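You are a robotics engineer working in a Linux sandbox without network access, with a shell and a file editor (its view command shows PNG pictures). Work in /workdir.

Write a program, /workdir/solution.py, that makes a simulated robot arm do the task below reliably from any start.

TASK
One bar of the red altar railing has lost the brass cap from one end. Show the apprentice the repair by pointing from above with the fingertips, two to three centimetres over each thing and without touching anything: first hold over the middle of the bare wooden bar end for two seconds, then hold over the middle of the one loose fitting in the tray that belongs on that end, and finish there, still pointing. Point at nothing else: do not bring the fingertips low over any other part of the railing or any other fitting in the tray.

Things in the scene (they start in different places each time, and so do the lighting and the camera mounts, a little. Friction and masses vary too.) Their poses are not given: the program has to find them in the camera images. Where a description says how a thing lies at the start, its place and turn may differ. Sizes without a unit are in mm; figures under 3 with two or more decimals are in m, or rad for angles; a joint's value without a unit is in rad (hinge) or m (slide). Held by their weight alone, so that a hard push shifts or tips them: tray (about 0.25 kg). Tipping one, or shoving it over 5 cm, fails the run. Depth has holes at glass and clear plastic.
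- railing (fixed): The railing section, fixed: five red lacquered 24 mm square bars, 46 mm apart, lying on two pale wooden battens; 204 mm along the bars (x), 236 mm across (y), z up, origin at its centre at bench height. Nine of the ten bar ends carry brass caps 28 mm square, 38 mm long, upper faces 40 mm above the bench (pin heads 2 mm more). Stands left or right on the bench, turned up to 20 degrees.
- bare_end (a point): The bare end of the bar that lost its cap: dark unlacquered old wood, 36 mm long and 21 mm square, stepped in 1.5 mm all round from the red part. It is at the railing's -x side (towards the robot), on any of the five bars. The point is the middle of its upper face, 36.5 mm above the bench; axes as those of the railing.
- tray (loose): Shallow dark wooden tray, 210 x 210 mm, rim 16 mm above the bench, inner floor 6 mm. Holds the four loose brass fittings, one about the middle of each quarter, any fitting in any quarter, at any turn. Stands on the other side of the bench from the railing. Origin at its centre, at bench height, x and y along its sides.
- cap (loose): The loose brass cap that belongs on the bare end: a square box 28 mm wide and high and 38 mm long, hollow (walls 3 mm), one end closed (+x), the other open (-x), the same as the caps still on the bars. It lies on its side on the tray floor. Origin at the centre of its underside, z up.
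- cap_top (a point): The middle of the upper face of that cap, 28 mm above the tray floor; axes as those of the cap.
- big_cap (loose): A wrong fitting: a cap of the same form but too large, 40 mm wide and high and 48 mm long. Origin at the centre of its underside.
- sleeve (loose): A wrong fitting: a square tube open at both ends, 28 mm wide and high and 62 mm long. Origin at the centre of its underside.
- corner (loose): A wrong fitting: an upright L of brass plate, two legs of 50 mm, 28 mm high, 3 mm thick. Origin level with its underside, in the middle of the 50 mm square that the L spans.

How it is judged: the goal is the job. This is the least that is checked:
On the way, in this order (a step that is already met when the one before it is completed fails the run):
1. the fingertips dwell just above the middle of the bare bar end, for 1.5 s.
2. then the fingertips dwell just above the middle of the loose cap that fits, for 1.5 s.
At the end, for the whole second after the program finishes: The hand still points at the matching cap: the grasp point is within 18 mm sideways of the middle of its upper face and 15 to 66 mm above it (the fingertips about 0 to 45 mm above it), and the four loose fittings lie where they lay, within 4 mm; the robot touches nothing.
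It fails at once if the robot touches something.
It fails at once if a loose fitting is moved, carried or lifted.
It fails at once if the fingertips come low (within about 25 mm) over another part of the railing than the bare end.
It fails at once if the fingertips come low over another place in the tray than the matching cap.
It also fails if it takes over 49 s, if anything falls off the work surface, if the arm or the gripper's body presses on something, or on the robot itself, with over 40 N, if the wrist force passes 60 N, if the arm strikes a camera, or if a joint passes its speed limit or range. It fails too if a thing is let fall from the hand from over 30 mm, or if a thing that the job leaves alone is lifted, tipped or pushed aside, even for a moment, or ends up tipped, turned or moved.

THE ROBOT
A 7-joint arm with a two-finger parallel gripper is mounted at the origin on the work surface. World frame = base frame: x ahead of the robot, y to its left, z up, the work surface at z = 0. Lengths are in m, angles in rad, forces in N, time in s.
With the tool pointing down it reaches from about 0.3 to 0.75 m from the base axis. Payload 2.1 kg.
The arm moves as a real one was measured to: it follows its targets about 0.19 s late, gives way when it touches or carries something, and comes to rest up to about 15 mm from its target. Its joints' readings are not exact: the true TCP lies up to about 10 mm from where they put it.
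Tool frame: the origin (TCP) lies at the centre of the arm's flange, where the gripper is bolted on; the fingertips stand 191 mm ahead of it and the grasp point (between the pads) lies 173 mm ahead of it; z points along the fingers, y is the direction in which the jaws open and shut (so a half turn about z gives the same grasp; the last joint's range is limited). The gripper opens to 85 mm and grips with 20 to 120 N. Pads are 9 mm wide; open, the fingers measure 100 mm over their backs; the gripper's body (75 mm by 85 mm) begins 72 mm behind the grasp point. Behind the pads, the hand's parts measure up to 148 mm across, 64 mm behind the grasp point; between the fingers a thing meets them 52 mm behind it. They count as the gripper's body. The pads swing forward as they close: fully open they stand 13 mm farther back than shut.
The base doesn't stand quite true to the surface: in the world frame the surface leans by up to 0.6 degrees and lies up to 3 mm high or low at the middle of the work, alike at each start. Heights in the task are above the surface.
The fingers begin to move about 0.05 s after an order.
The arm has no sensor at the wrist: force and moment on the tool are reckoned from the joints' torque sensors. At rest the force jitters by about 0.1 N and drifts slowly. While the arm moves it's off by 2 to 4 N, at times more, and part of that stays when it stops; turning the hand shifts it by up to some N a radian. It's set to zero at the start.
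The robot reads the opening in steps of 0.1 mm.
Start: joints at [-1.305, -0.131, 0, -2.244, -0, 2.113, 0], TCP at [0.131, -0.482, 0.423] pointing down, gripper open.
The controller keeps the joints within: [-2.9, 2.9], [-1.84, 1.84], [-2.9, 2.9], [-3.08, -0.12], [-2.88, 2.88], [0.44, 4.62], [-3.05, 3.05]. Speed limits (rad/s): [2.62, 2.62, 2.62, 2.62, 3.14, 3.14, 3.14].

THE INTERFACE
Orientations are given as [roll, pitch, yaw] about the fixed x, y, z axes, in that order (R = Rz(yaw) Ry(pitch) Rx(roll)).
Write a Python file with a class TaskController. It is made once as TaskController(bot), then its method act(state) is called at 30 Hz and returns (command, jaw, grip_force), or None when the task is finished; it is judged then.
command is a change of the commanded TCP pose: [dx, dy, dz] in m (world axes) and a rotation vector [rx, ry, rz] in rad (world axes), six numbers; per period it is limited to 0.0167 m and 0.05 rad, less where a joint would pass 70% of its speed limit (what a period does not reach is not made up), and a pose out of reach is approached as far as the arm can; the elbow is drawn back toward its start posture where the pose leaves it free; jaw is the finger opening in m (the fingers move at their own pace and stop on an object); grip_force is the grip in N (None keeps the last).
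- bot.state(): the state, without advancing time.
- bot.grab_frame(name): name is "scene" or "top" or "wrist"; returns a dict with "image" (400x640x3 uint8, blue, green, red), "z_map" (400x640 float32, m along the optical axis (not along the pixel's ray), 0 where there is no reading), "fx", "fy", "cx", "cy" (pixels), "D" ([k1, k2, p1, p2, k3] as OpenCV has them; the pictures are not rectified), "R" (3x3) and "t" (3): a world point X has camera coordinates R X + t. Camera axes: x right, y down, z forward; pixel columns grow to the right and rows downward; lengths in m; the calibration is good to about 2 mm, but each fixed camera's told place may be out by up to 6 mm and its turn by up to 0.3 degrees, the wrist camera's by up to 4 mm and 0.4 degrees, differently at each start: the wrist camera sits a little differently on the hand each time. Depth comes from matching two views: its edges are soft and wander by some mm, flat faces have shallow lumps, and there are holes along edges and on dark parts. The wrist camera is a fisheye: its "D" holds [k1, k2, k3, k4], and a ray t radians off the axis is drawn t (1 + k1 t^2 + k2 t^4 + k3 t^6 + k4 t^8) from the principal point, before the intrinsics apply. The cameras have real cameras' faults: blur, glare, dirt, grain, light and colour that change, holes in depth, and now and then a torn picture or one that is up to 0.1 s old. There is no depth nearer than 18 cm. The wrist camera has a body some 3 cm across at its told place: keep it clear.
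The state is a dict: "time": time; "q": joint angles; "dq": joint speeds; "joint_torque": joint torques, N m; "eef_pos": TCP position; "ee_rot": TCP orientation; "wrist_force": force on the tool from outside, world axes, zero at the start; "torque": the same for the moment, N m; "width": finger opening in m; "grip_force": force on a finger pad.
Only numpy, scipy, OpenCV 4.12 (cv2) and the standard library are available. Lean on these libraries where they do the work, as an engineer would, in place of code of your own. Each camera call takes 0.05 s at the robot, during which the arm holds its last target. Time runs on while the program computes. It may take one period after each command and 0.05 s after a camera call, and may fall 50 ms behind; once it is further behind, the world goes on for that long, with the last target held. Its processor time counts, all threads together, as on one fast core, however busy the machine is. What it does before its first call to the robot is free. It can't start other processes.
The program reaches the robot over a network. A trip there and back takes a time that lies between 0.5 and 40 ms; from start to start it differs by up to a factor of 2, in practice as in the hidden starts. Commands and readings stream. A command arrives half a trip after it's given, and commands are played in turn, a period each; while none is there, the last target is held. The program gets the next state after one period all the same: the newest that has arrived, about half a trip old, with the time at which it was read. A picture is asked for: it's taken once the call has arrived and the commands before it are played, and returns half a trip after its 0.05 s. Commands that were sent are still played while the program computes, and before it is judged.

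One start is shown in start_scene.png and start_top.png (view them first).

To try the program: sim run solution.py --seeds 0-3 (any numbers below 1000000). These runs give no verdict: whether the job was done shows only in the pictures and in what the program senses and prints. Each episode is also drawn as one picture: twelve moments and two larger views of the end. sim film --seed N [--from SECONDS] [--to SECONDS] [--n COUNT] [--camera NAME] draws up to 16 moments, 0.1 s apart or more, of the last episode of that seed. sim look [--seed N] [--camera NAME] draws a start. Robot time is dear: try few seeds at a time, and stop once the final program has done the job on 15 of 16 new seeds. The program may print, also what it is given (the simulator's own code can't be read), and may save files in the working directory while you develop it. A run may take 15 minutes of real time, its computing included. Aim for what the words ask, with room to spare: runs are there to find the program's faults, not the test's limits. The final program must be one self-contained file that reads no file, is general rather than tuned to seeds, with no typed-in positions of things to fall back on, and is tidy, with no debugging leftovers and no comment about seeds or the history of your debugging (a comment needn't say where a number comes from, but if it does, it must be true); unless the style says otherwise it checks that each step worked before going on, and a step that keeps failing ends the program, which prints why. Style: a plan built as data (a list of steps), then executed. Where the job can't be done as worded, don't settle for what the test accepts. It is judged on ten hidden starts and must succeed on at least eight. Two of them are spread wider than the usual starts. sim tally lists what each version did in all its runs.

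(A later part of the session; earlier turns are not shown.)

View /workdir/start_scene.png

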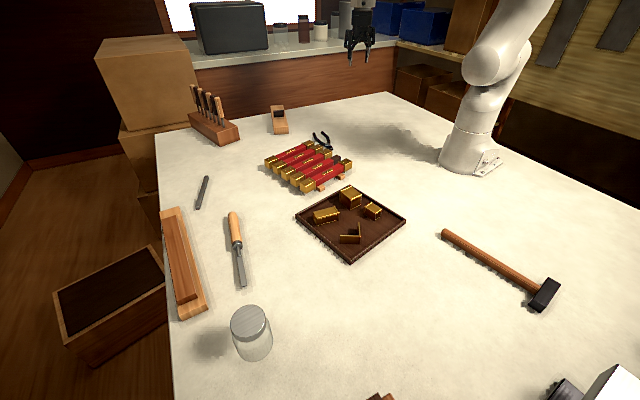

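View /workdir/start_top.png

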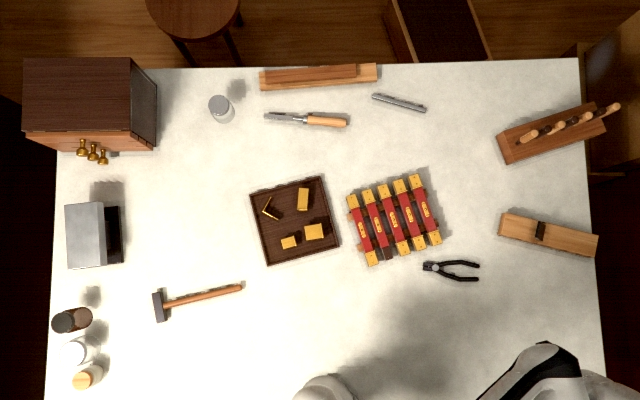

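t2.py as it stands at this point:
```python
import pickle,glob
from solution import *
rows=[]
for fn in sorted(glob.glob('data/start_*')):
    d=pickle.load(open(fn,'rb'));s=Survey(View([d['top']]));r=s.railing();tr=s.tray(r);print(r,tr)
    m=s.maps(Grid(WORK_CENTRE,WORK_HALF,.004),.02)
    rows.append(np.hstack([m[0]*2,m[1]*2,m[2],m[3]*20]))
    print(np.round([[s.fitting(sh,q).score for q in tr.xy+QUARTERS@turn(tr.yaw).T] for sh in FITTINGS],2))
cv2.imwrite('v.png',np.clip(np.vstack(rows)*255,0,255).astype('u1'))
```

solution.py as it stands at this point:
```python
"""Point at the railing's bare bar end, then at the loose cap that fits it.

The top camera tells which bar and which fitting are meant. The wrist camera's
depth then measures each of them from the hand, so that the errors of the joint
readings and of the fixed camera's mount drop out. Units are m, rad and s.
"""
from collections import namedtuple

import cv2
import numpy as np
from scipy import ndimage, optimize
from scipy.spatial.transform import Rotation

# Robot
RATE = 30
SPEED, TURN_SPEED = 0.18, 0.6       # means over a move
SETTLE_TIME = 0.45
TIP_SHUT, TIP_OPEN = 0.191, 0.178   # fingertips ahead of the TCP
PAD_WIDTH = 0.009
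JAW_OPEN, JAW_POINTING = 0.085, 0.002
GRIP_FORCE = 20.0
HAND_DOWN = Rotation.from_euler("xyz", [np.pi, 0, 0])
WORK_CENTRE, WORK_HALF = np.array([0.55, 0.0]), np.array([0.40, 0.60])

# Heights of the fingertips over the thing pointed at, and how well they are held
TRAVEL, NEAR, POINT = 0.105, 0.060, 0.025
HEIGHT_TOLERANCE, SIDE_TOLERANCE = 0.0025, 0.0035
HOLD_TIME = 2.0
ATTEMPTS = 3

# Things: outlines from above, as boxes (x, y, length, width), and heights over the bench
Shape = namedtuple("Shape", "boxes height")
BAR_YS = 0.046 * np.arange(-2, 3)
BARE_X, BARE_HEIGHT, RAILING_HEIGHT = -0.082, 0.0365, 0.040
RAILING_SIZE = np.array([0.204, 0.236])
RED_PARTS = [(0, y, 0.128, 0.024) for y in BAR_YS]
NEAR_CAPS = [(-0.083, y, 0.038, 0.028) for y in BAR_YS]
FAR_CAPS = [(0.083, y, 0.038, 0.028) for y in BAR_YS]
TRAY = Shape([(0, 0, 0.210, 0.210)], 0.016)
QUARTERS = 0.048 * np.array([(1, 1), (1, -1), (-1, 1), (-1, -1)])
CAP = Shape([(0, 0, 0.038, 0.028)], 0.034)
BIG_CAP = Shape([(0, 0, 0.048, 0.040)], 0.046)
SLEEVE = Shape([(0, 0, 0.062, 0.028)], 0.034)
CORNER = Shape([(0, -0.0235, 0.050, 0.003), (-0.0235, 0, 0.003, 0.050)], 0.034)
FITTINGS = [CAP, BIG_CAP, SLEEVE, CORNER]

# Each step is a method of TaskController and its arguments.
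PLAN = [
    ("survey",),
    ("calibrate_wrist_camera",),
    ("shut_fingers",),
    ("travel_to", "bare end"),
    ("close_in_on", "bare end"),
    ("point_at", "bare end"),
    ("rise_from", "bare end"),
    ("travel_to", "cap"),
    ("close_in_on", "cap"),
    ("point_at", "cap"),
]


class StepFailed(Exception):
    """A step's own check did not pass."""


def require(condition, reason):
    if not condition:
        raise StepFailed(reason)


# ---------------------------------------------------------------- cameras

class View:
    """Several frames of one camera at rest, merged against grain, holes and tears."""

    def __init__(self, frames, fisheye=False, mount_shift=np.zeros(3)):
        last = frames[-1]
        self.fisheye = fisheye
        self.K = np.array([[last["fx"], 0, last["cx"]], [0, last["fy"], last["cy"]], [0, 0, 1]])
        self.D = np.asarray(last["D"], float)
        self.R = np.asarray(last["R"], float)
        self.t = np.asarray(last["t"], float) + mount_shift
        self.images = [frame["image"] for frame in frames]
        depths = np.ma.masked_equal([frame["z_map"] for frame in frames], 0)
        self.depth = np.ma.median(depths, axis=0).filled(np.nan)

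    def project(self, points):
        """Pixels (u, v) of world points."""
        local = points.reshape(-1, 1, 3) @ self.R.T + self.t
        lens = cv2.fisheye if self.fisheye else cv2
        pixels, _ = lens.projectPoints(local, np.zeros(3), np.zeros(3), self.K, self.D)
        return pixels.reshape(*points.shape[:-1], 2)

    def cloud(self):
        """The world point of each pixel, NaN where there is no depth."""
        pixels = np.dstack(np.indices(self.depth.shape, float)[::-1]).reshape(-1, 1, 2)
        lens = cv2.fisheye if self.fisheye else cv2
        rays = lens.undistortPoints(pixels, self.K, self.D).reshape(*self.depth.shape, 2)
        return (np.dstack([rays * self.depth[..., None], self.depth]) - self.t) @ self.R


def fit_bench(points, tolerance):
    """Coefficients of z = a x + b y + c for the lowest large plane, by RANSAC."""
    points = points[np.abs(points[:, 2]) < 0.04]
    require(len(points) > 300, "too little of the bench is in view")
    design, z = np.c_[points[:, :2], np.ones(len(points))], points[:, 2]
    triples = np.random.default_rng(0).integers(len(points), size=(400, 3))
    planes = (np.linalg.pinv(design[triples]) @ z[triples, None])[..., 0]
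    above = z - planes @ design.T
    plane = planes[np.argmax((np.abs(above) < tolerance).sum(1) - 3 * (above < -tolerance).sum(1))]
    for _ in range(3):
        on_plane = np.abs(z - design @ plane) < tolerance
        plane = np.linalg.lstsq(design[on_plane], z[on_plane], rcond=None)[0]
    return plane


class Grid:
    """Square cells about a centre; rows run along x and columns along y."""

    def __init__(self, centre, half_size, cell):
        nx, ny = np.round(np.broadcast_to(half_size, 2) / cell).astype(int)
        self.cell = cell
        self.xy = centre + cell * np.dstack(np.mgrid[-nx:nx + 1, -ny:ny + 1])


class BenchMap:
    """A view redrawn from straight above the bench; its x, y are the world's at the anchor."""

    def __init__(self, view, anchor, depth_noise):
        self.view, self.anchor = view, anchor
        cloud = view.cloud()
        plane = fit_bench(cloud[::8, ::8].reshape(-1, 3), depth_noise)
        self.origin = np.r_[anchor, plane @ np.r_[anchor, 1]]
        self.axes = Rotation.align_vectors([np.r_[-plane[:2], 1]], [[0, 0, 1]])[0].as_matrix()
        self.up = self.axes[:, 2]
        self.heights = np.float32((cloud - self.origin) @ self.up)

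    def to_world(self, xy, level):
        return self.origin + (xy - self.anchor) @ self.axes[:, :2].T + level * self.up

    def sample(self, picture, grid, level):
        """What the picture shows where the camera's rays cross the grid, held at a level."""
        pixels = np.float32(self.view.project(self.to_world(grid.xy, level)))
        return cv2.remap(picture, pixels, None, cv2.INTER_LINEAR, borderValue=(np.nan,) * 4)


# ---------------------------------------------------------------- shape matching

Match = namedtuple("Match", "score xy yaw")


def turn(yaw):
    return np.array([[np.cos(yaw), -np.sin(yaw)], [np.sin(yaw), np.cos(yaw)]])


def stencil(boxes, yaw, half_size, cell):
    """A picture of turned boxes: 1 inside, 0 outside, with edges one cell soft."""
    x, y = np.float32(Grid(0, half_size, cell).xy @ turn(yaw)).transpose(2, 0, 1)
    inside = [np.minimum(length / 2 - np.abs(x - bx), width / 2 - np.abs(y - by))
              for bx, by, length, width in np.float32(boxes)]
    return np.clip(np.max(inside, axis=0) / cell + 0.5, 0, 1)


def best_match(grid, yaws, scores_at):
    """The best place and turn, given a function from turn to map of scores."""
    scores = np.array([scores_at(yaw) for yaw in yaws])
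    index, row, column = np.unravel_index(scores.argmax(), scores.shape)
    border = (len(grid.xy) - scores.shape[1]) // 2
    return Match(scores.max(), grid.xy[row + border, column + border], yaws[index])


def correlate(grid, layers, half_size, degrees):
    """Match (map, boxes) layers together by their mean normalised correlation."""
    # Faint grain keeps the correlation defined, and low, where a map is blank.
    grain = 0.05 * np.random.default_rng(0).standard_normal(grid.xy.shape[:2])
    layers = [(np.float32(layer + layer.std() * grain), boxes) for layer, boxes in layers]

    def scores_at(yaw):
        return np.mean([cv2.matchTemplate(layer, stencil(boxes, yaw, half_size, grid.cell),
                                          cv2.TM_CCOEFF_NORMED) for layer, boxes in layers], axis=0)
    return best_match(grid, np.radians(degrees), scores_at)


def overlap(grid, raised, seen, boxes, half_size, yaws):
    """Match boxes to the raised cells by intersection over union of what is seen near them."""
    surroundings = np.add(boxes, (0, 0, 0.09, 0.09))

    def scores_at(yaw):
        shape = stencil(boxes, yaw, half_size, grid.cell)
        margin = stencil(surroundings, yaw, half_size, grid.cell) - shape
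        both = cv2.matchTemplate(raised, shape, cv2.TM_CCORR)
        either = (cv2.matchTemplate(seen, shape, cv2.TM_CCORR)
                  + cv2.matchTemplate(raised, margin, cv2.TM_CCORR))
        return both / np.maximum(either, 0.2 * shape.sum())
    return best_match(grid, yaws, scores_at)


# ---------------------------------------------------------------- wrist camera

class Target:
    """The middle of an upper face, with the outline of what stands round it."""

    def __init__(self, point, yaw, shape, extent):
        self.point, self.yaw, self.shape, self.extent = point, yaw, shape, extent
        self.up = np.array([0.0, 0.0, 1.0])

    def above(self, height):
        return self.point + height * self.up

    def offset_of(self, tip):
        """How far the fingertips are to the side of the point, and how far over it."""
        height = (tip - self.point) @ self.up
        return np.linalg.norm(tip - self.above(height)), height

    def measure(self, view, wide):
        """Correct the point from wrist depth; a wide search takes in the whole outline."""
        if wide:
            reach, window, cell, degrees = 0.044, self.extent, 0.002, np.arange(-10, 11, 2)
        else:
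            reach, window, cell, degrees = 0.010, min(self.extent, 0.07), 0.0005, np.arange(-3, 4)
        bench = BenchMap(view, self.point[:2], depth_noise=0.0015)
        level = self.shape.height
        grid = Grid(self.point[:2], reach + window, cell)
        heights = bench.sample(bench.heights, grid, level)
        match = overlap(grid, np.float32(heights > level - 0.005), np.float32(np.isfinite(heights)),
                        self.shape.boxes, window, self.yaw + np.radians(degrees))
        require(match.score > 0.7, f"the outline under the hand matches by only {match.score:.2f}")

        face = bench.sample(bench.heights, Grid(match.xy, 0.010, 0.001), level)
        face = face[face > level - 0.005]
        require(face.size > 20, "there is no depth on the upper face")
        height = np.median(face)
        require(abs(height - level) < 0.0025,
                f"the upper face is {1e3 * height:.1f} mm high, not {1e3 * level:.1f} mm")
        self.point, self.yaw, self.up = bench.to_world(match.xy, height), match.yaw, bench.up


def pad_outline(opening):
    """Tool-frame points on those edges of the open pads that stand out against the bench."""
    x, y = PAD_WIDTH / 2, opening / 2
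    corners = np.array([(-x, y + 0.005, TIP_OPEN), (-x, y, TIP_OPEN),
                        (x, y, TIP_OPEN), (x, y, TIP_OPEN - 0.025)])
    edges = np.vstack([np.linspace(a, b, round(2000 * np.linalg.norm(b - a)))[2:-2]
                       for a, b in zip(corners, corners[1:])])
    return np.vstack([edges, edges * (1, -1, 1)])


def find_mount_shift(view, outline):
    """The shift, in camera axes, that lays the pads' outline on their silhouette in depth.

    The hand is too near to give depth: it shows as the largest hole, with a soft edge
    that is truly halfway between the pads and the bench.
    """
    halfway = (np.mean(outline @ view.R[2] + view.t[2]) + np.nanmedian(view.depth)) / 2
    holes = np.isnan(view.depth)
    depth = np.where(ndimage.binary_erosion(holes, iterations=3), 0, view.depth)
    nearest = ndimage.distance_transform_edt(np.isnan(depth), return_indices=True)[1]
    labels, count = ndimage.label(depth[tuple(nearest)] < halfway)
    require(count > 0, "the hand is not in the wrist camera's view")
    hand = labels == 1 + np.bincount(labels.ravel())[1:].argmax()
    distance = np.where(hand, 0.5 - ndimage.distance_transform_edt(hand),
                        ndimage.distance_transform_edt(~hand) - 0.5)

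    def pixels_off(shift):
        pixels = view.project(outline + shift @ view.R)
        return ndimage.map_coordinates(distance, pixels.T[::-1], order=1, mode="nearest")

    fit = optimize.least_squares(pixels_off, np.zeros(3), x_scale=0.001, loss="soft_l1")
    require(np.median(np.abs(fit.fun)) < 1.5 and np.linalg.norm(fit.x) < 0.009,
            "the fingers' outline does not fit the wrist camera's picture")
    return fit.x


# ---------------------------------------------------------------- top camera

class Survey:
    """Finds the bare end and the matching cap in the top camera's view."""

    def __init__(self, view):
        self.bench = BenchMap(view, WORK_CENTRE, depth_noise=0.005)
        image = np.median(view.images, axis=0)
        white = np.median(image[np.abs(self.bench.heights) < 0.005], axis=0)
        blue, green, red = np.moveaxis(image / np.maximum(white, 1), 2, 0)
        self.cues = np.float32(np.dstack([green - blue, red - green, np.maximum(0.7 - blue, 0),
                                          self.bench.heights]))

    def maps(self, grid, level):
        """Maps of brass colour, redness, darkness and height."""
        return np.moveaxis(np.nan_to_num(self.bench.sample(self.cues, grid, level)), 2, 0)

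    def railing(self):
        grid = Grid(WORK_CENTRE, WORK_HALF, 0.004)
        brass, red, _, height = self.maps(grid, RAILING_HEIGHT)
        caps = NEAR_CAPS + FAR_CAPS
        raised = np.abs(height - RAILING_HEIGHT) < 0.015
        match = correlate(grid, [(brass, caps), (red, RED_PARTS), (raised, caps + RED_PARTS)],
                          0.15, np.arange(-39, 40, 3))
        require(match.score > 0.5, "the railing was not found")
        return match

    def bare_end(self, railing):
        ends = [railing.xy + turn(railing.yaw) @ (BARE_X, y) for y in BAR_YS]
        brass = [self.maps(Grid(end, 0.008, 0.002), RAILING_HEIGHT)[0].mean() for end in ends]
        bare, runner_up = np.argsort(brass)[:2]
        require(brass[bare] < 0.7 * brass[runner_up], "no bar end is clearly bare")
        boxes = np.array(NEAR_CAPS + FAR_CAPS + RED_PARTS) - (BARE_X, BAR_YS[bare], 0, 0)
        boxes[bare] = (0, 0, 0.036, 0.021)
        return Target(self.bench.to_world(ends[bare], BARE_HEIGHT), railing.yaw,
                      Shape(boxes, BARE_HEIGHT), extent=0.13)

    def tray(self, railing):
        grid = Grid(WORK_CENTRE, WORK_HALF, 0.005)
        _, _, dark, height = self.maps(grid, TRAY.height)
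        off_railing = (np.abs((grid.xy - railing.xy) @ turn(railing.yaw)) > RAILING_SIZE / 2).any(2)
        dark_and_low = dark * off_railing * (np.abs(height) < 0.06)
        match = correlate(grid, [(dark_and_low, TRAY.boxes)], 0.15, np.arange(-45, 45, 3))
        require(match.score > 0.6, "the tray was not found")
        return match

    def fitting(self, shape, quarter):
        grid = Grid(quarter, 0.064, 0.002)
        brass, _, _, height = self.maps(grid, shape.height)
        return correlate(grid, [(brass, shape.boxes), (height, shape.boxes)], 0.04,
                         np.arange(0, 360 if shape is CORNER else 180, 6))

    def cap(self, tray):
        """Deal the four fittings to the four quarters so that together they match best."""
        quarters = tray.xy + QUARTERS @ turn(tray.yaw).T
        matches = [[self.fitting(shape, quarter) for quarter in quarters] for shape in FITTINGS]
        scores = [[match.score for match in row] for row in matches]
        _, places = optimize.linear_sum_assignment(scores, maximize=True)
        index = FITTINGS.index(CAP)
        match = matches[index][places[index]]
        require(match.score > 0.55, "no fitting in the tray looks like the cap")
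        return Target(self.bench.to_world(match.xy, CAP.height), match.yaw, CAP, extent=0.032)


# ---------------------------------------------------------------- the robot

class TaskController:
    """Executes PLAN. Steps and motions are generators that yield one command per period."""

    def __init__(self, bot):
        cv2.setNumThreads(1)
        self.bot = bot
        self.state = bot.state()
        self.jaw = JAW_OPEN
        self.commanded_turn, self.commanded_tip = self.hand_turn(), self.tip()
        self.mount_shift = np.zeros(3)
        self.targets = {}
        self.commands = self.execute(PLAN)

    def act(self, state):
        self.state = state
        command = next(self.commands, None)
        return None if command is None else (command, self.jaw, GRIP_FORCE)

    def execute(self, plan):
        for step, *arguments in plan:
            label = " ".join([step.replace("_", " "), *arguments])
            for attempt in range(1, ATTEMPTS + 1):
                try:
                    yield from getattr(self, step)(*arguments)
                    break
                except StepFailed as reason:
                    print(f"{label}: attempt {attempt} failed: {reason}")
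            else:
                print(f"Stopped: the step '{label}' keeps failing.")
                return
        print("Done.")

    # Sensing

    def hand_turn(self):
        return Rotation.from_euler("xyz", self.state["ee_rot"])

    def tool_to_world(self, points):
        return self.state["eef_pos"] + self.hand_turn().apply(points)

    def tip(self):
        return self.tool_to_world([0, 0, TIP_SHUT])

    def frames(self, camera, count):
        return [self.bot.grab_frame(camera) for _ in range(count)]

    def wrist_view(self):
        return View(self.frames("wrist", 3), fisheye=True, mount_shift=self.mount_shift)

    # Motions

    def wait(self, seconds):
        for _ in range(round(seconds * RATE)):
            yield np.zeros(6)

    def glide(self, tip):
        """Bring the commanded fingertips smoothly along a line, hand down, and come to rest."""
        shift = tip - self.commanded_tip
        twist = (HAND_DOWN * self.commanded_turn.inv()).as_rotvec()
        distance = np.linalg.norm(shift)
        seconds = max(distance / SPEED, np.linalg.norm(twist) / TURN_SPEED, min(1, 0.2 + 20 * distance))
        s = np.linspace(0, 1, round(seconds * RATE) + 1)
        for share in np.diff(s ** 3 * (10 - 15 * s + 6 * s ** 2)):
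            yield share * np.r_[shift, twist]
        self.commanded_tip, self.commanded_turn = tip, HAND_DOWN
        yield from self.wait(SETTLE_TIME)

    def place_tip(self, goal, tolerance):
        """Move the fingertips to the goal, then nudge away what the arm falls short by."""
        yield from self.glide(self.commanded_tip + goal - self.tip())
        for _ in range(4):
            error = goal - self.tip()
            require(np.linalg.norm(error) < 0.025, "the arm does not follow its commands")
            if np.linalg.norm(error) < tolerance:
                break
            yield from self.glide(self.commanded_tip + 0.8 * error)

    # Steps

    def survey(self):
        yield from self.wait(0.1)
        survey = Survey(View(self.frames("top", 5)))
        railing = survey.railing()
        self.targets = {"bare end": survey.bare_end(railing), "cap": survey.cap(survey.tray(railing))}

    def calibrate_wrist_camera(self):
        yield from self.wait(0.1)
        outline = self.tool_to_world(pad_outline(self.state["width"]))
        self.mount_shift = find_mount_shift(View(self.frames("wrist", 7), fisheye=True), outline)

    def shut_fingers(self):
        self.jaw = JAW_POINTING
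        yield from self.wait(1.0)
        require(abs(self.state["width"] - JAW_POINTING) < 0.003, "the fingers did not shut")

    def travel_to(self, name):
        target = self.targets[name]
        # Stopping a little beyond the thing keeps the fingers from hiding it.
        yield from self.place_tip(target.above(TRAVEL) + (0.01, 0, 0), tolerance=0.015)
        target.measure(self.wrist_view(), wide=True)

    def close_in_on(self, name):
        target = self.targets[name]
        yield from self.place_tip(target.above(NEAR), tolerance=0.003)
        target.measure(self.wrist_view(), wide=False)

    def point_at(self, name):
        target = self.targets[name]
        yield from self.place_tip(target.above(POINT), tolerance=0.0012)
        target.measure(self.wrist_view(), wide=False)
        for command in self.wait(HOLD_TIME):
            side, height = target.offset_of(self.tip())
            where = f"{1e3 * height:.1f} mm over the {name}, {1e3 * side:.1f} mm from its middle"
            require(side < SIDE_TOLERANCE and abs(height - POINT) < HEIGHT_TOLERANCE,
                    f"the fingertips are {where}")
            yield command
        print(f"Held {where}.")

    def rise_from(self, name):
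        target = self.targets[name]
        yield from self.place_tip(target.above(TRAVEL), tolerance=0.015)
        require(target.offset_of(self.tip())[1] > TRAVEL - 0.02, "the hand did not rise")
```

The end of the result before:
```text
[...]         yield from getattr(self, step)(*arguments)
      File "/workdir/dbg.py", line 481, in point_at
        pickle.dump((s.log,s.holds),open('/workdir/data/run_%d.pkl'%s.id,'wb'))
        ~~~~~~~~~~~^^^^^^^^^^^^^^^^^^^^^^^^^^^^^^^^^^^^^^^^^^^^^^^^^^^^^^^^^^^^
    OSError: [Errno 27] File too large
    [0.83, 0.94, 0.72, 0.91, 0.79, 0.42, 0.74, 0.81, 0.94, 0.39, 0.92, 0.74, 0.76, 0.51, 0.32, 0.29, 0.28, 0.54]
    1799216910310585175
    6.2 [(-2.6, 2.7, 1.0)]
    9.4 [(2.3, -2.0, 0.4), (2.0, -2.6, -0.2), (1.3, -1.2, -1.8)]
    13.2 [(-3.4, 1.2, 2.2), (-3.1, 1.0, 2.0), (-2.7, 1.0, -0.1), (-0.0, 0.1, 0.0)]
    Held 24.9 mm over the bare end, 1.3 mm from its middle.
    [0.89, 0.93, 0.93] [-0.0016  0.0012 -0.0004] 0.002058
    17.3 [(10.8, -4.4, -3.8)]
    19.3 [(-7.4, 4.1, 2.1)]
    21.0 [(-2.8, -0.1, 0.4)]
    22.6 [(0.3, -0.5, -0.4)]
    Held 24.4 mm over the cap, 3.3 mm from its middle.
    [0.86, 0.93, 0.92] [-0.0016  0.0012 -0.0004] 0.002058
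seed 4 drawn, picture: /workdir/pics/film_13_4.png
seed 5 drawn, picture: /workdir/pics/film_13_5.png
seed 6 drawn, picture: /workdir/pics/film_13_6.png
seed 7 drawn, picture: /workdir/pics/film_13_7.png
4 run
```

```bash
cd /workdir; rm data/run_*; python3 - <<'E'
s=open('solution.py').read()
for n in('bare end','cap'):
    s=s.replace(f'    ("close_in_on", "{n}"),\n',f'    ("close_in_on", "{n}", NEAR),\n    ("close_in_on", "{n}", POINT),\n')
s=s.replace('''    def close_in_on(self, name):''','''    def close_in_on(self, name, height):''').replace('target.above(NEAR), tolerance=0.003','target.above(height), tolerance=0.004')
s=s.replace('" "), *arguments])','" "), *map(str, arguments)])').replace('0.0025, 0.0035','0.0025, 0.004')
open('solution.py','w').write(s)
E
sed -i 's/pickle.dump((s.log,s.holds)/pickle.dump((s.log[0][2][:1],s.holds)/' wrap.txt; cat solution.py wrap.txt > dbg.py; sim run dbg.py --seeds 8-11
cat > t4.py <<'E'
import pickle,glob
from solution import *
np.set_printoptions(precision=1,suppress=True,linewidth=200)
rows=[]
for fn in sorted(glob.glob('data/run_*')):
    top,holds=pickle.load(open(fn,'rb'));row=[]
    for (st,p,yaw,up,sh,sc,w),L in zip(holds,((.018,.0105),(.019,.014))):
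        R=Rotation.from_euler('xyz',st['ee_rot']);tip=st['eef_pos']+R.apply([0,0,.191])
        ax=Rotation.align_vectors([up],[[0,0,1]])[0].as_matrix()
        box=p+(np.array([(1,1),(1,-1),(-1,-1),(-1,1)])*L)@turn(yaw).T@ax[:,:2].T
        foot=tip-((tip-p)@up)*up
        for v,h in((View([w],True,sh),80),(View(sc),25)):
            c=v.project(p).astype(int);k=200/h
            im=np.mean(v.images,0)[c[1]-h:c[1]+h,c[0]-h:c[0]+h];im=np.clip((im/im.mean())**.7*110,0,255).astype('u1');im=cv2.resize(im,(400,400),interpolation=cv2.INTER_CUBIC)
            f=lambda P:np.int32((v.project(P)-c+h+.5)*k)
            if h==80: cv2.polylines(im,[f(box)],True,(0,255,0))
            cv2.circle(im,tuple(f(foot).tolist()),3,(0,255,0),-1);cv2.circle(im,tuple(f(tip).tolist()),3,(255,255,0),-1)
            row.append(im)
    rows.append(np.hstack(row))
cv2.imwrite('v.png',np.vstack(rows))
E
python3 t4.py
```

View /workdir/v.png

```text
seed 8: ran (31.69 s, 1.22 s of it while the program computed)
  peaks (forces smoothed over 0.04 s; joint_speed as a share of its limit): {'wrist_N': 0.78, 'joint_speed': 0.27}
  printed:
    [0.81, 0.98, 0.72, 0.93, 0.75, 0.4, 0.73, 0.78, 0.92, 0.38, 0.92, 0.74, 0.7, 0.42, 0.32, 0.3, 0.27, 0.55]
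    1799217085534040925
    7.8 [(-3.0, -1.6, 0.8)]
    9.5 [(2.3, 1.5, 0.4)]
    11.2 [(0.1, -0.1, 0.2)]
    15.1 [(1.2, -0.7, -0.3), (1.1, -0.7, -0.6), (1.0, -0.6, -0.7), (0.8, -0.5, -0.8), (0.7, -0.3, -0.9)]
    Held 23.9 mm over the bare end, 1.1 mm from its middle.
    [0.9, 0.92, 0.92, 0.92] [-0.0019  0.0023 -0.0003] 0.002058
    19.2 [(4.8, 1.8, -0.2)]
    22.9 [(-5.9, 2.9, 1.8)]
    25.3 [(-3.8, 2.6, 0.6), (-2.9, 1.6, 1.5)]
    27.0 [(0.2, -0.4, -0.5)]
    27.9 [(0.4, -0.1, -0.5)]
    Held 24.4 mm over the cap, 0.3 mm from its middle.
    [0.91, 0.9, 0.93, 0.94] [-0.0019  0.0023 -0.0003] 0.002058
    Done.
seed 9: ran (24.92 s, 1.14 s of it while the program computed)
  peaks (forces smoothed over 0.04 s; joint_speed as a share of its limit): {'wrist_N': 1.06, 'joint_speed': 0.18}
  printed:
    [0.83, 0.91, 0.74, 0.91, 0.52, 0.75, 0.75, 0.82, 0.51, 0.91, 0.92, 0.77, 0.57, 0.74, 0.33, 0.3, 0.52, 0.27]
    1799217085275733290
    6.2 [(-2.3, 2.1, 0.8)]
    8.0 [(2.1, -2.7, 0.8)]
    9.7 [(-0.5, -0.8, 0.1)]
    10.7 [(0.0, 0.2, -0.3)]
    Held 24.5 mm over the bare end, 0.3 mm from its middle.
    [0.9, 0.93, 0.92, 0.93] [0.0011 0.0013 0.0001] 0.002058
    14.8 [(6.6, -2.4, -2.5)]
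    17.0 [(-4.9, 4.7, 1.5)]
    18.6 [(-0.7, -2.6, 1.6)]
    20.2 [(-0.9, -1.2, -0.3)]
    21.1 [(-0.7, 0.0, -0.4)]
    Held 24.4 mm over the cap, 1.1 mm from its middle.
    [0.88, 0.93, 0.93, 0.93] [0.0011 0.0013 0.0001] 0.002058
    Done.
seed 10: ran (30.46 s, 1.27 s of it while the program computed)
  peaks (forces smoothed over 0.04 s; joint_speed as a share of its limit): {'wrist_N': 1.41, 'joint_speed': 0.21}
  printed:
    [0.83, 0.96, 0.7, 0.61, 0.93, 0.73, 0.7, 0.58, 0.83, 0.92, 0.92, 0.62, 0.76, 0.78, 0.33, 0.55, 0.29, 0.28]
    1799217085590738155
    7.0 [(-4.2, 0.6, 1.3)]
    8.6 [(3.6, 1.0, 0.3)]
    10.4 [(0.3, -0.1, 0.2)]
    12.8 [(0.9, -0.8, -0.2), (0.9, -0.9, -0.3), (0.8, -0.7, -0.4)]
    Held 24.3 mm over the bare end, 2.1 mm from its middle.
    [0.87, 0.91, 0.91, 0.91] [-0.0031  0.0028  0.0034] 0.002058
    16.8 [(5.3, -1.6, -2.4)]
    18.4 [(-5.7, 1.4, 1.2)]
    21.4 [(-4.3, 2.1, 1.8), (-3.7, 2.0, 1.6), (-0.3, 0.9, 0.1)]
    23.0 [(1.2, 0.1, -1.1)]
    26.7 [(1.9, -0.2, -1.0), (1.9, -0.3, -1.0), (1.9, -0.3, -1.0), (1.8, -0.3, -1.0), (1.8, -0.4, -1.0)]
    Held 24.0 mm over the cap, 1.9 mm from its middle.
    [0.86, 0.86, 0.93, 0.93] [-0.0031  0.0028  0.0034] 0.002058
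    Done.
seed 11: ran (30.54 s, 1.18 s of it while the program computed)
  peaks (forces smoothed over 0.04 s; joint_speed as a share of its limit): {'wrist_N': 0.8, 'joint_speed': 0.27}
  printed:
    [0.84, 0.9, 0.73, 0.74, 0.92, 0.51, 0.73, 0.92, 0.8, 0.43, 0.93, 0.78, 0.74, 0.5, 0.32, 0.28, 0.28, 0.53]
    1799217085300943198
    7.8 [(-3.7, -2.2, 1.2)]
    9.5 [(-0.1, -0.2, -0.0)]
    11.2 [(3.0, 2.0, 0.1)]
    14.5 [(3.1, 0.4, -1.2), (2.1, -0.1, -2.4), (1.8, -0.1, -1.6), (0.9, -0.4, -0.3)]
    Held 24.4 mm over the bare end, 2.0 mm from its middle.
    [0.89, 0.92, 0.93, 0.93] [0.0009 0.0037 0.0029] 0.002058
    18.6 [(2.3, 0.3, 1.5)]
    21.6 [(-6.7, 0.8, 1.7)]
    24.1 [(-5.6, 4.5, 1.6), (-1.0, 0.7, 0.7)]
    25.8 [(0.3, -0.3, -1.0)]
    26.7 [(0.6, -0.2, -1.0)]
    Held 23.8 mm over the cap, 0.6 mm from its middle.
    [0.86, 0.9, 0.95, 0.94] [0.0009 0.0037 0.0029] 0.002058
    Done.
seed 8 drawn, picture: /workdir/pics/film_17_8.png
seed 9 drawn, picture: /workdir/pics/film_17_9.png
seed 10 drawn, picture: /workdir/pics/film_17_10.png
seed 11 drawn, picture: /workdir/pics/film_17_11.png
4 run
```

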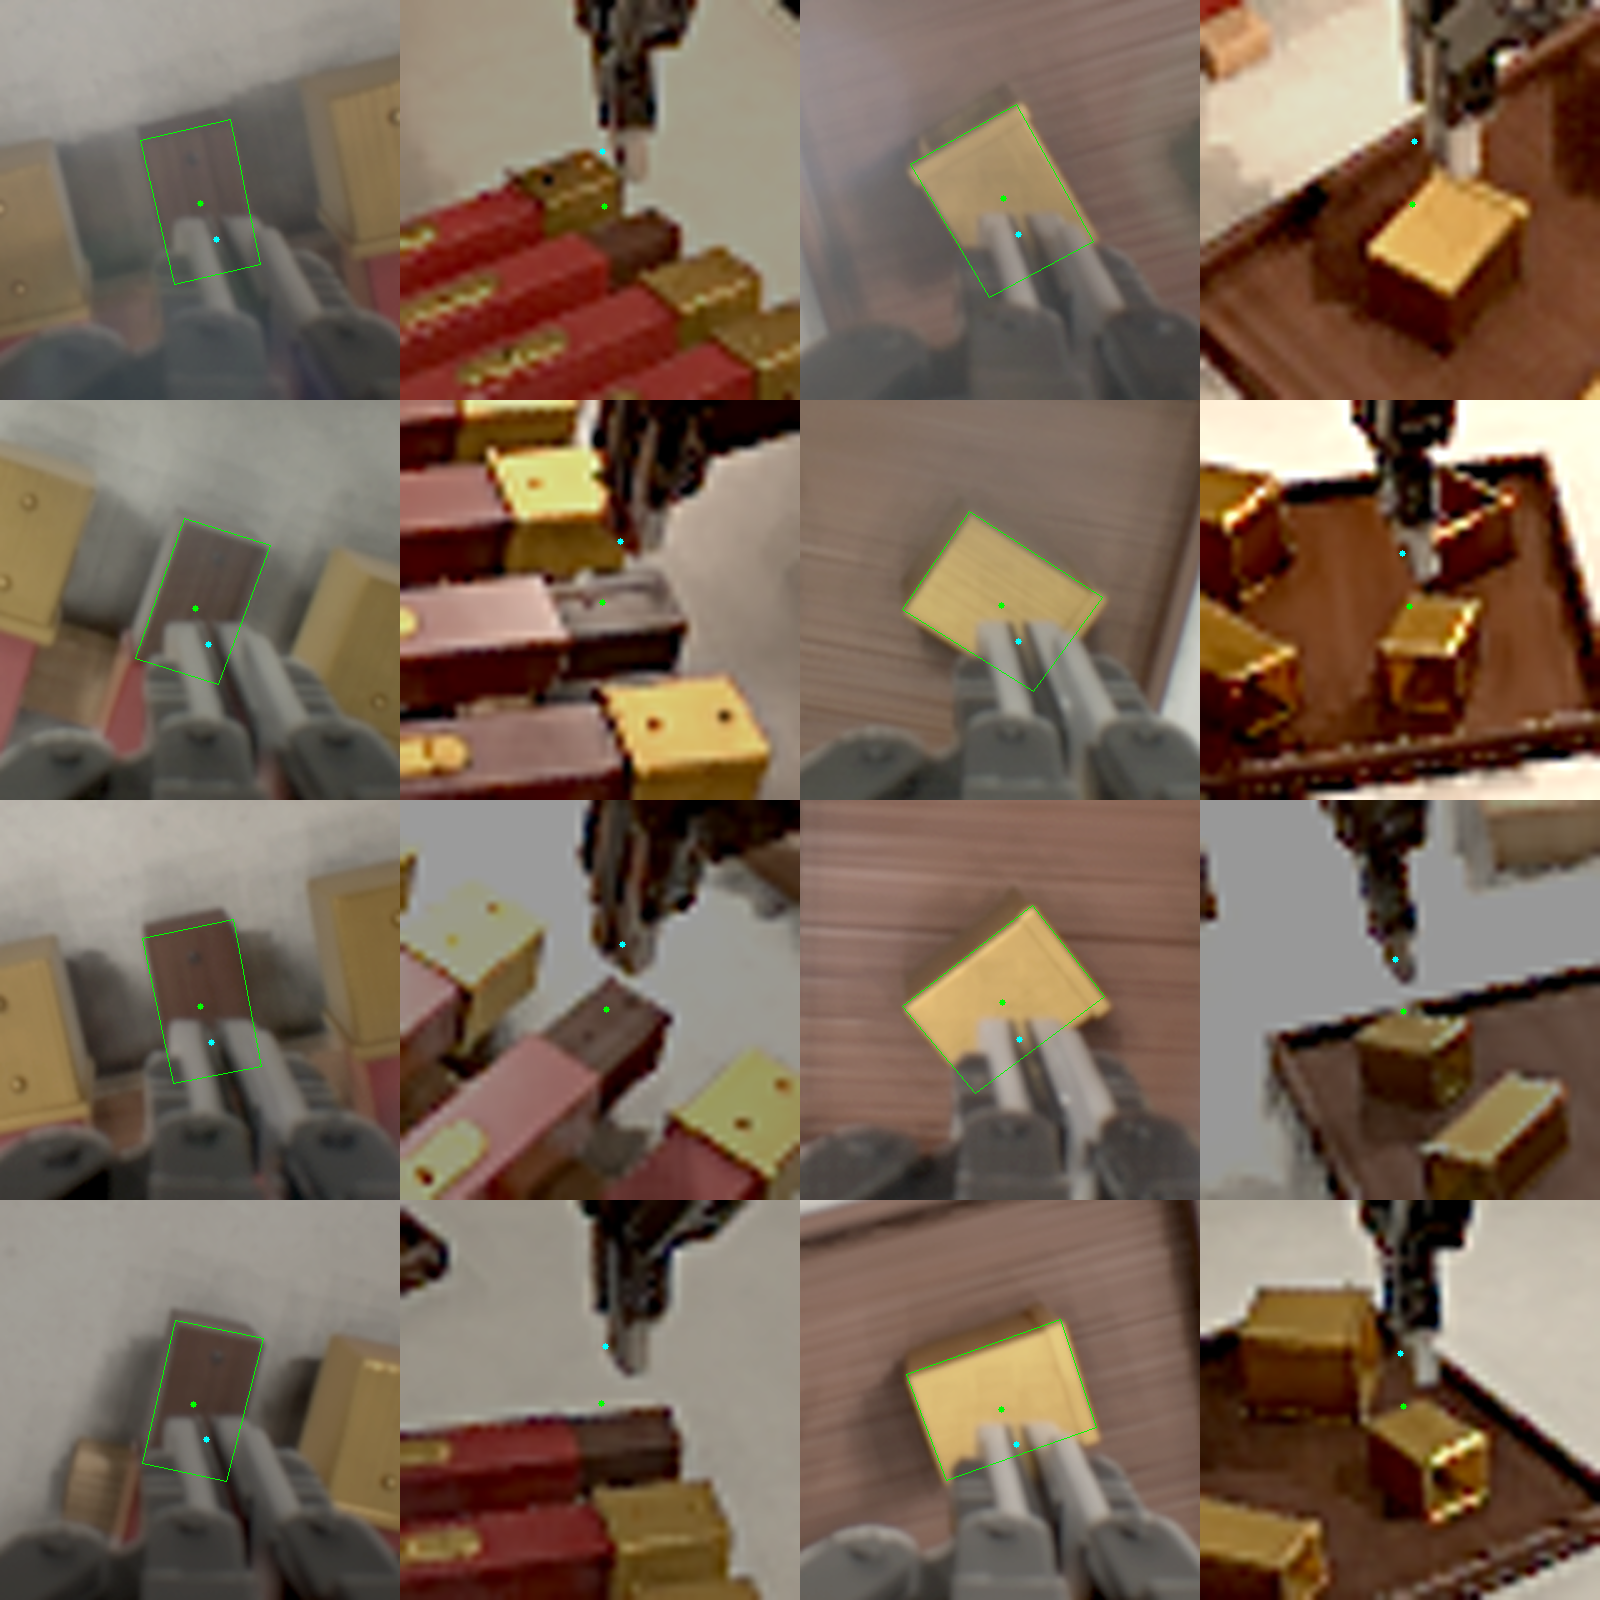

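```bash
cd /workdir; sed -i 's/tolerance=0.0012/tolerance=0.002/' solution.py
cat solution.py > dbg.py; cat >> dbg.py <<'E'
PLAN=[("shut_fingers",),("go",.68,-.3),("go",.72,-.3),("go",.745,-.3),("go",.33,.1)]
def go(s,x,y):
    g=np.array([x,y,.14]);yield from s.place_tip(g,.004);print(np.hypot(x,y),s.state['time'],(s.tip()-g).round(4),s.state['ee_rot'].round(3),s.state['q'].round(2))
TaskController.go=go
E
sim run dbg.py --seeds 2
python3 - <<'E'
import pickle,glob
from solution import *
for fn in sorted(glob.glob('data/start_*')):
    v=View([pickle.load(open(fn,'rb'))['top']]);s=Survey(v);P=v.cloud();h=ndimage.median_filter(np.nan_to_num(s.bench.heights),5)
    l,n=ndimage.label((h>.08)&(P[...,0]>.25)&(abs(P[...,1])<.7))
    print([(P[l==i][:,:2].min(0).round(2).tolist(),P[l==i][:,:2].max(0).round(2).tolist(),round(float(h[l==i].max()),3)) for i in range(1,n+1) if (l==i).sum()>60])
E
```

View /workdir/pics/film_17_8.png

```text
seed 2: ran (13.08 s)
  peaks (forces smoothed over 0.04 s; joint_speed as a share of its limit): {'wrist_N': 1.33, 'joint_speed': 0.54}
  printed:
    0.7432361670424819 4.725 [ 0.0004 -0.0012  0.0005] [ 3.126 -0.013 -0.009] [-0.54  0.71  0.19 -1.29 -0.14  2.01 -0.33]
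    0.78 6.1917 [-0.0003 -0.0002 -0.    ] [ 3.128 -0.01  -0.01 ] [-0.44  0.88  0.09 -0.99 -0.09  1.88 -0.35]
    0.8031344843797955 7.3583 [-0.0011 -0.0001 -0.0012] [ 3.132 -0.005 -0.013] [-0.39  1.14  0.04 -0.53 -0.04  1.67 -0.36]
    0.3448187929913334 11.7583 [ 0.0011  0.0028 -0.0006] [-3.139  0.009  0.009] [ 0.13 -0.47  0.19 -2.82  0.13  2.35  0.2 ]
    Done.
seed 2 drawn, picture: /workdir/pics/film_18_2.png
1 run
[([0.66, 0.47], [0.95, 0.7], 0.206), ([0.75, 0.26], [0.8, 0.31], 0.091), ([0.68, -0.7], [0.75, -0.53], 0.17), ([0.38, 0.57], [0.55, 0.68], 0.11), ([0.25, 0.64], [0.27, 0.69], 0.111)]
[([0.66, 0.46], [0.94, 0.7], 0.204), ([0.77, 0.31], [0.81, 0.36], 0.086), ([0.68, -0.7], [0.75, -0.53], 0.17), ([0.38, 0.56], [0.55, 0.67], 0.109), ([0.25, 0.63], [0.27, 0.68], 0.11)]
[([0.67, 0.46], [0.92, 0.7], 0.205), ([0.76, 0.25], [0.82, 0.3], 0.09), ([0.69, -0.7], [0.76, -0.53], 0.171), ([0.38, 0.57], [0.55, 0.68], 0.111), ([0.25, 0.63], [0.27, 0.68], 0.113)]
[([0.65, 0.48], [0.91, 0.7], 0.204), ([0.76, 0.25], [0.81, 0.28], 0.087), ([0.68, -0.69], [0.75, -0.52], 0.169), ([0.37, 0.58], [0.54, 0.68], 0.11), ([0.25, 0.64], [0.26, 0.69], 0.113)]
[([0.66, 0.46], [0.92, 0.7], 0.205), ([0.76, 0.29], [0.81, 0.34], 0.086), ([0.67, -0.7], [0.74, -0.53], 0.17), ([0.37, 0.57], [0.55, 0.68], 0.109), ([0.25, 0.64], [0.26, 0.68], 0.11)]
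[([0.66, 0.47], [0.95, 0.7], 0.205), ([0.79, 0.24], [0.84, 0.28], 0.087), ([0.71, -0.7], [0.75, -0.63], 0.169), ([0.68, -0.66], [0.74, -0.53], 0.169), ([0.38, 0.57], [0.55, 0.68], 0.111), ([0.25, 0.63], [0.27, 0.69], 0.112)]
```

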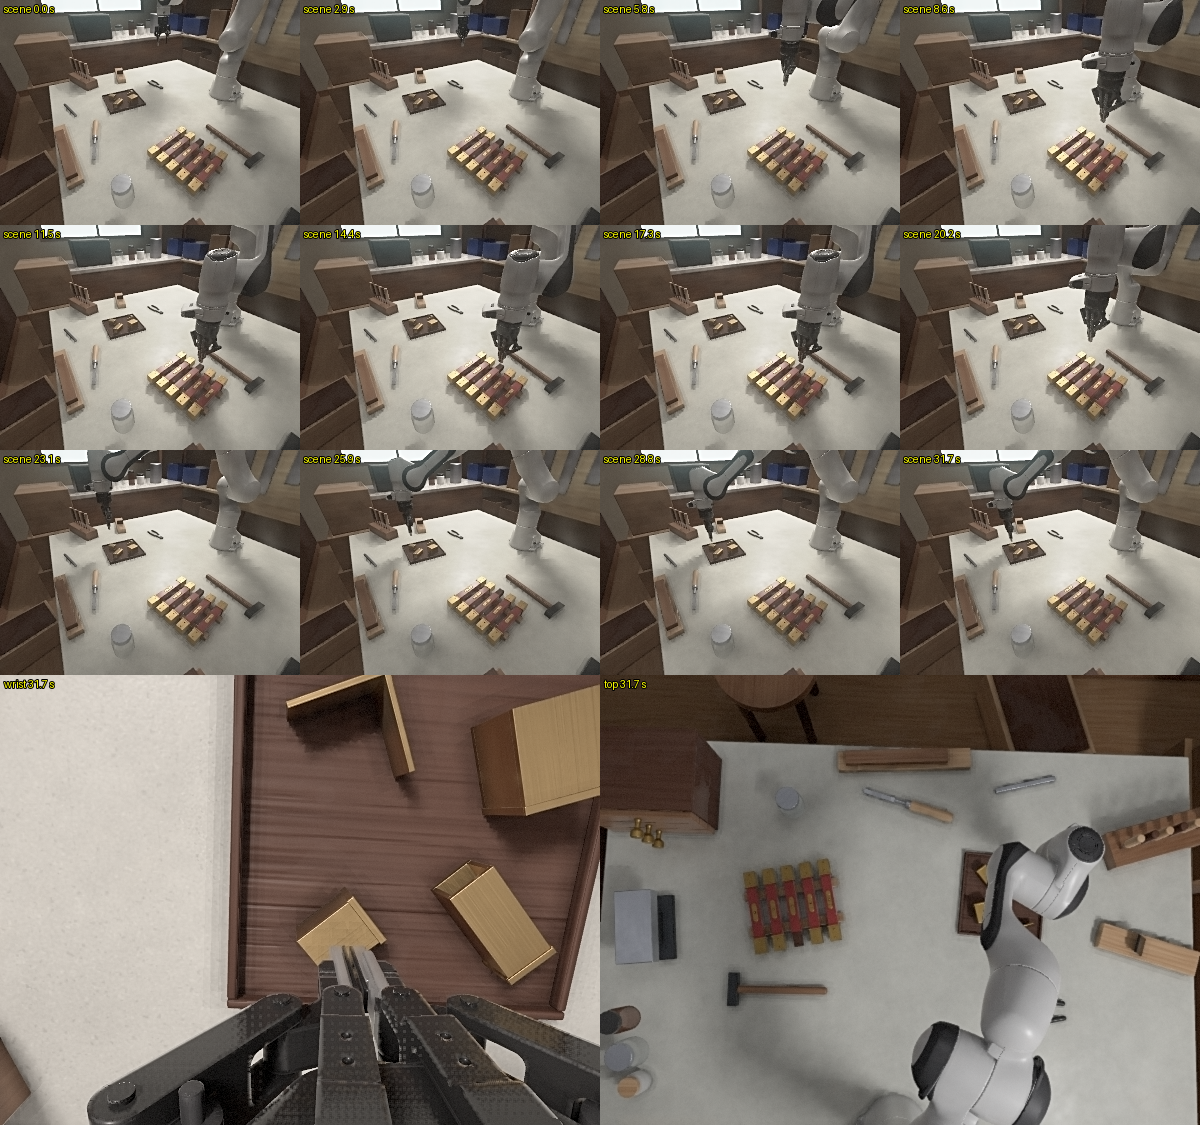

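```bash
cd /workdir; grep -n "tolerance=" solution.py; sim run solution.py --seeds 100-107
```

```text
440:        yield from self.place_tip(target.above(TRAVEL) + (0.01, 0, 0), tolerance=0.015)
445:        yield from self.place_tip(target.above(height), tolerance=0.004)
450:        yield from self.place_tip(target.above(POINT), tolerance=0.002)
462:        yield from self.place_tip(target.above(TRAVEL), tolerance=0.015)
seed 100: ran (28.49 s, 1.23 s of it while the program computed)
  peaks (forces smoothed over 0.04 s; joint_speed as a share of its limit): {'wrist_N': 0.8, 'joint_speed': 0.24}
  printed:
    Held 23.5 mm over the bare end, 1.5 mm from its middle.
    Held 24.8 mm over the cap, 1.3 mm from its middle.
    Done.
seed 101: ran (20.84 s, 1.21 s of it while the program computed)
  peaks (forces smoothed over 0.04 s; joint_speed as a share of its limit): {'wrist_N': 0.81, 'joint_speed': 0.18}
  printed:
    Held 23.9 mm over the bare end, 0.4 mm from its middle.
    travel to cap: attempt 1 failed: the outline under the hand matches by only 0.66
    travel to cap: attempt 2 failed: the outline under the hand matches by only 0.67
    travel to cap: attempt 3 failed: the outline under the hand matches by only 0.67
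    Stopped: the step 'travel to cap' keeps failing.
seed 102: ran (26.82 s, 1.07 s of it while the program computed)
  peaks (forces smoothed over 0.04 s; joint_speed as a share of its limit): {'wrist_N': 0.8, 'joint_speed': 0.29}
  printed:
    Held 25.5 mm over the bare end, 2.2 mm from its middle.
    Held 24.5 mm over the cap, 1.1 mm from its middle.
    Done.
seed 103: ran (26.41 s, 1.1 s of it while the program computed)
  peaks (forces smoothed over 0.04 s; joint_speed as a share of its limit): {'wrist_N': 0.79, 'joint_speed': 0.21}
  printed:
    Held 23.8 mm over the bare end, 1.3 mm from its middle.
    Held 24.7 mm over the cap, 2.6 mm from its middle.
    Done.
seed 104: ran (28.39 s, 1.12 s of it while the program computed)
  peaks (forces smoothed over 0.04 s; joint_speed as a share of its limit): {'wrist_N': 1.08, 'joint_speed': 0.25}
  printed:
    Held 24.5 mm over the bare end, 0.8 mm from its middle.
    Held 24.1 mm over the cap, 0.4 mm from its middle.
    Done.
seed 105: ran (25.79 s, 1.18 s of it while the program computed)
  peaks (forces smoothed over 0.04 s; joint_speed as a share of its limit): {'wrist_N': 1.03, 'joint_speed': 0.24}
  printed:
    Held 25.6 mm over the bare end, 1.2 mm from its middle.
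    Held 24.2 mm over the cap, 0.7 mm from its middle.
    Done.
seed 106: ran (23.67 s, 1.13 s of it while the program computed)
  peaks (forces smoothed over 0.04 s; joint_speed as a share of its limit): {'wrist_N': 1.6, 'joint_speed': 0.21}
  printed:
    Held 24.2 mm over the bare end, 2.2 mm from its middle.
    Held 24.8 mm over the cap, 1.5 mm from its middle.
    Done.
seed 107: ran (25.9 s, 1.19 s of it while the program computed)
  peaks (forces smoothed over 0.04 s; joint_speed as a share of its limit): {'wrist_N': 0.81, 'joint_speed': 0.22}
  printed:
    Held 23.9 mm over the bare end, 1.0 mm from its middle.
    Held 24.4 mm over the cap, 0.2 mm from its middle.
    Done.
seed 100 drawn, picture: /workdir/pics/film_26_100.png
seed 101 drawn, picture: /workdir/pics/film_26_101.png
seed 102 drawn, picture: /workdir/pics/film_26_102.png
seed 103 drawn, picture: /workdir/pics/film_26_103.png
seed 104 drawn, picture: /workdir/pics/film_26_104.png
seed 105 drawn, picture: /workdir/pics/film_26_105.png
seed 106 drawn, picture: /workdir/pics/film_26_106.png
seed 107 drawn, picture: /workdir/pics/film_26_107.png
8 run
```

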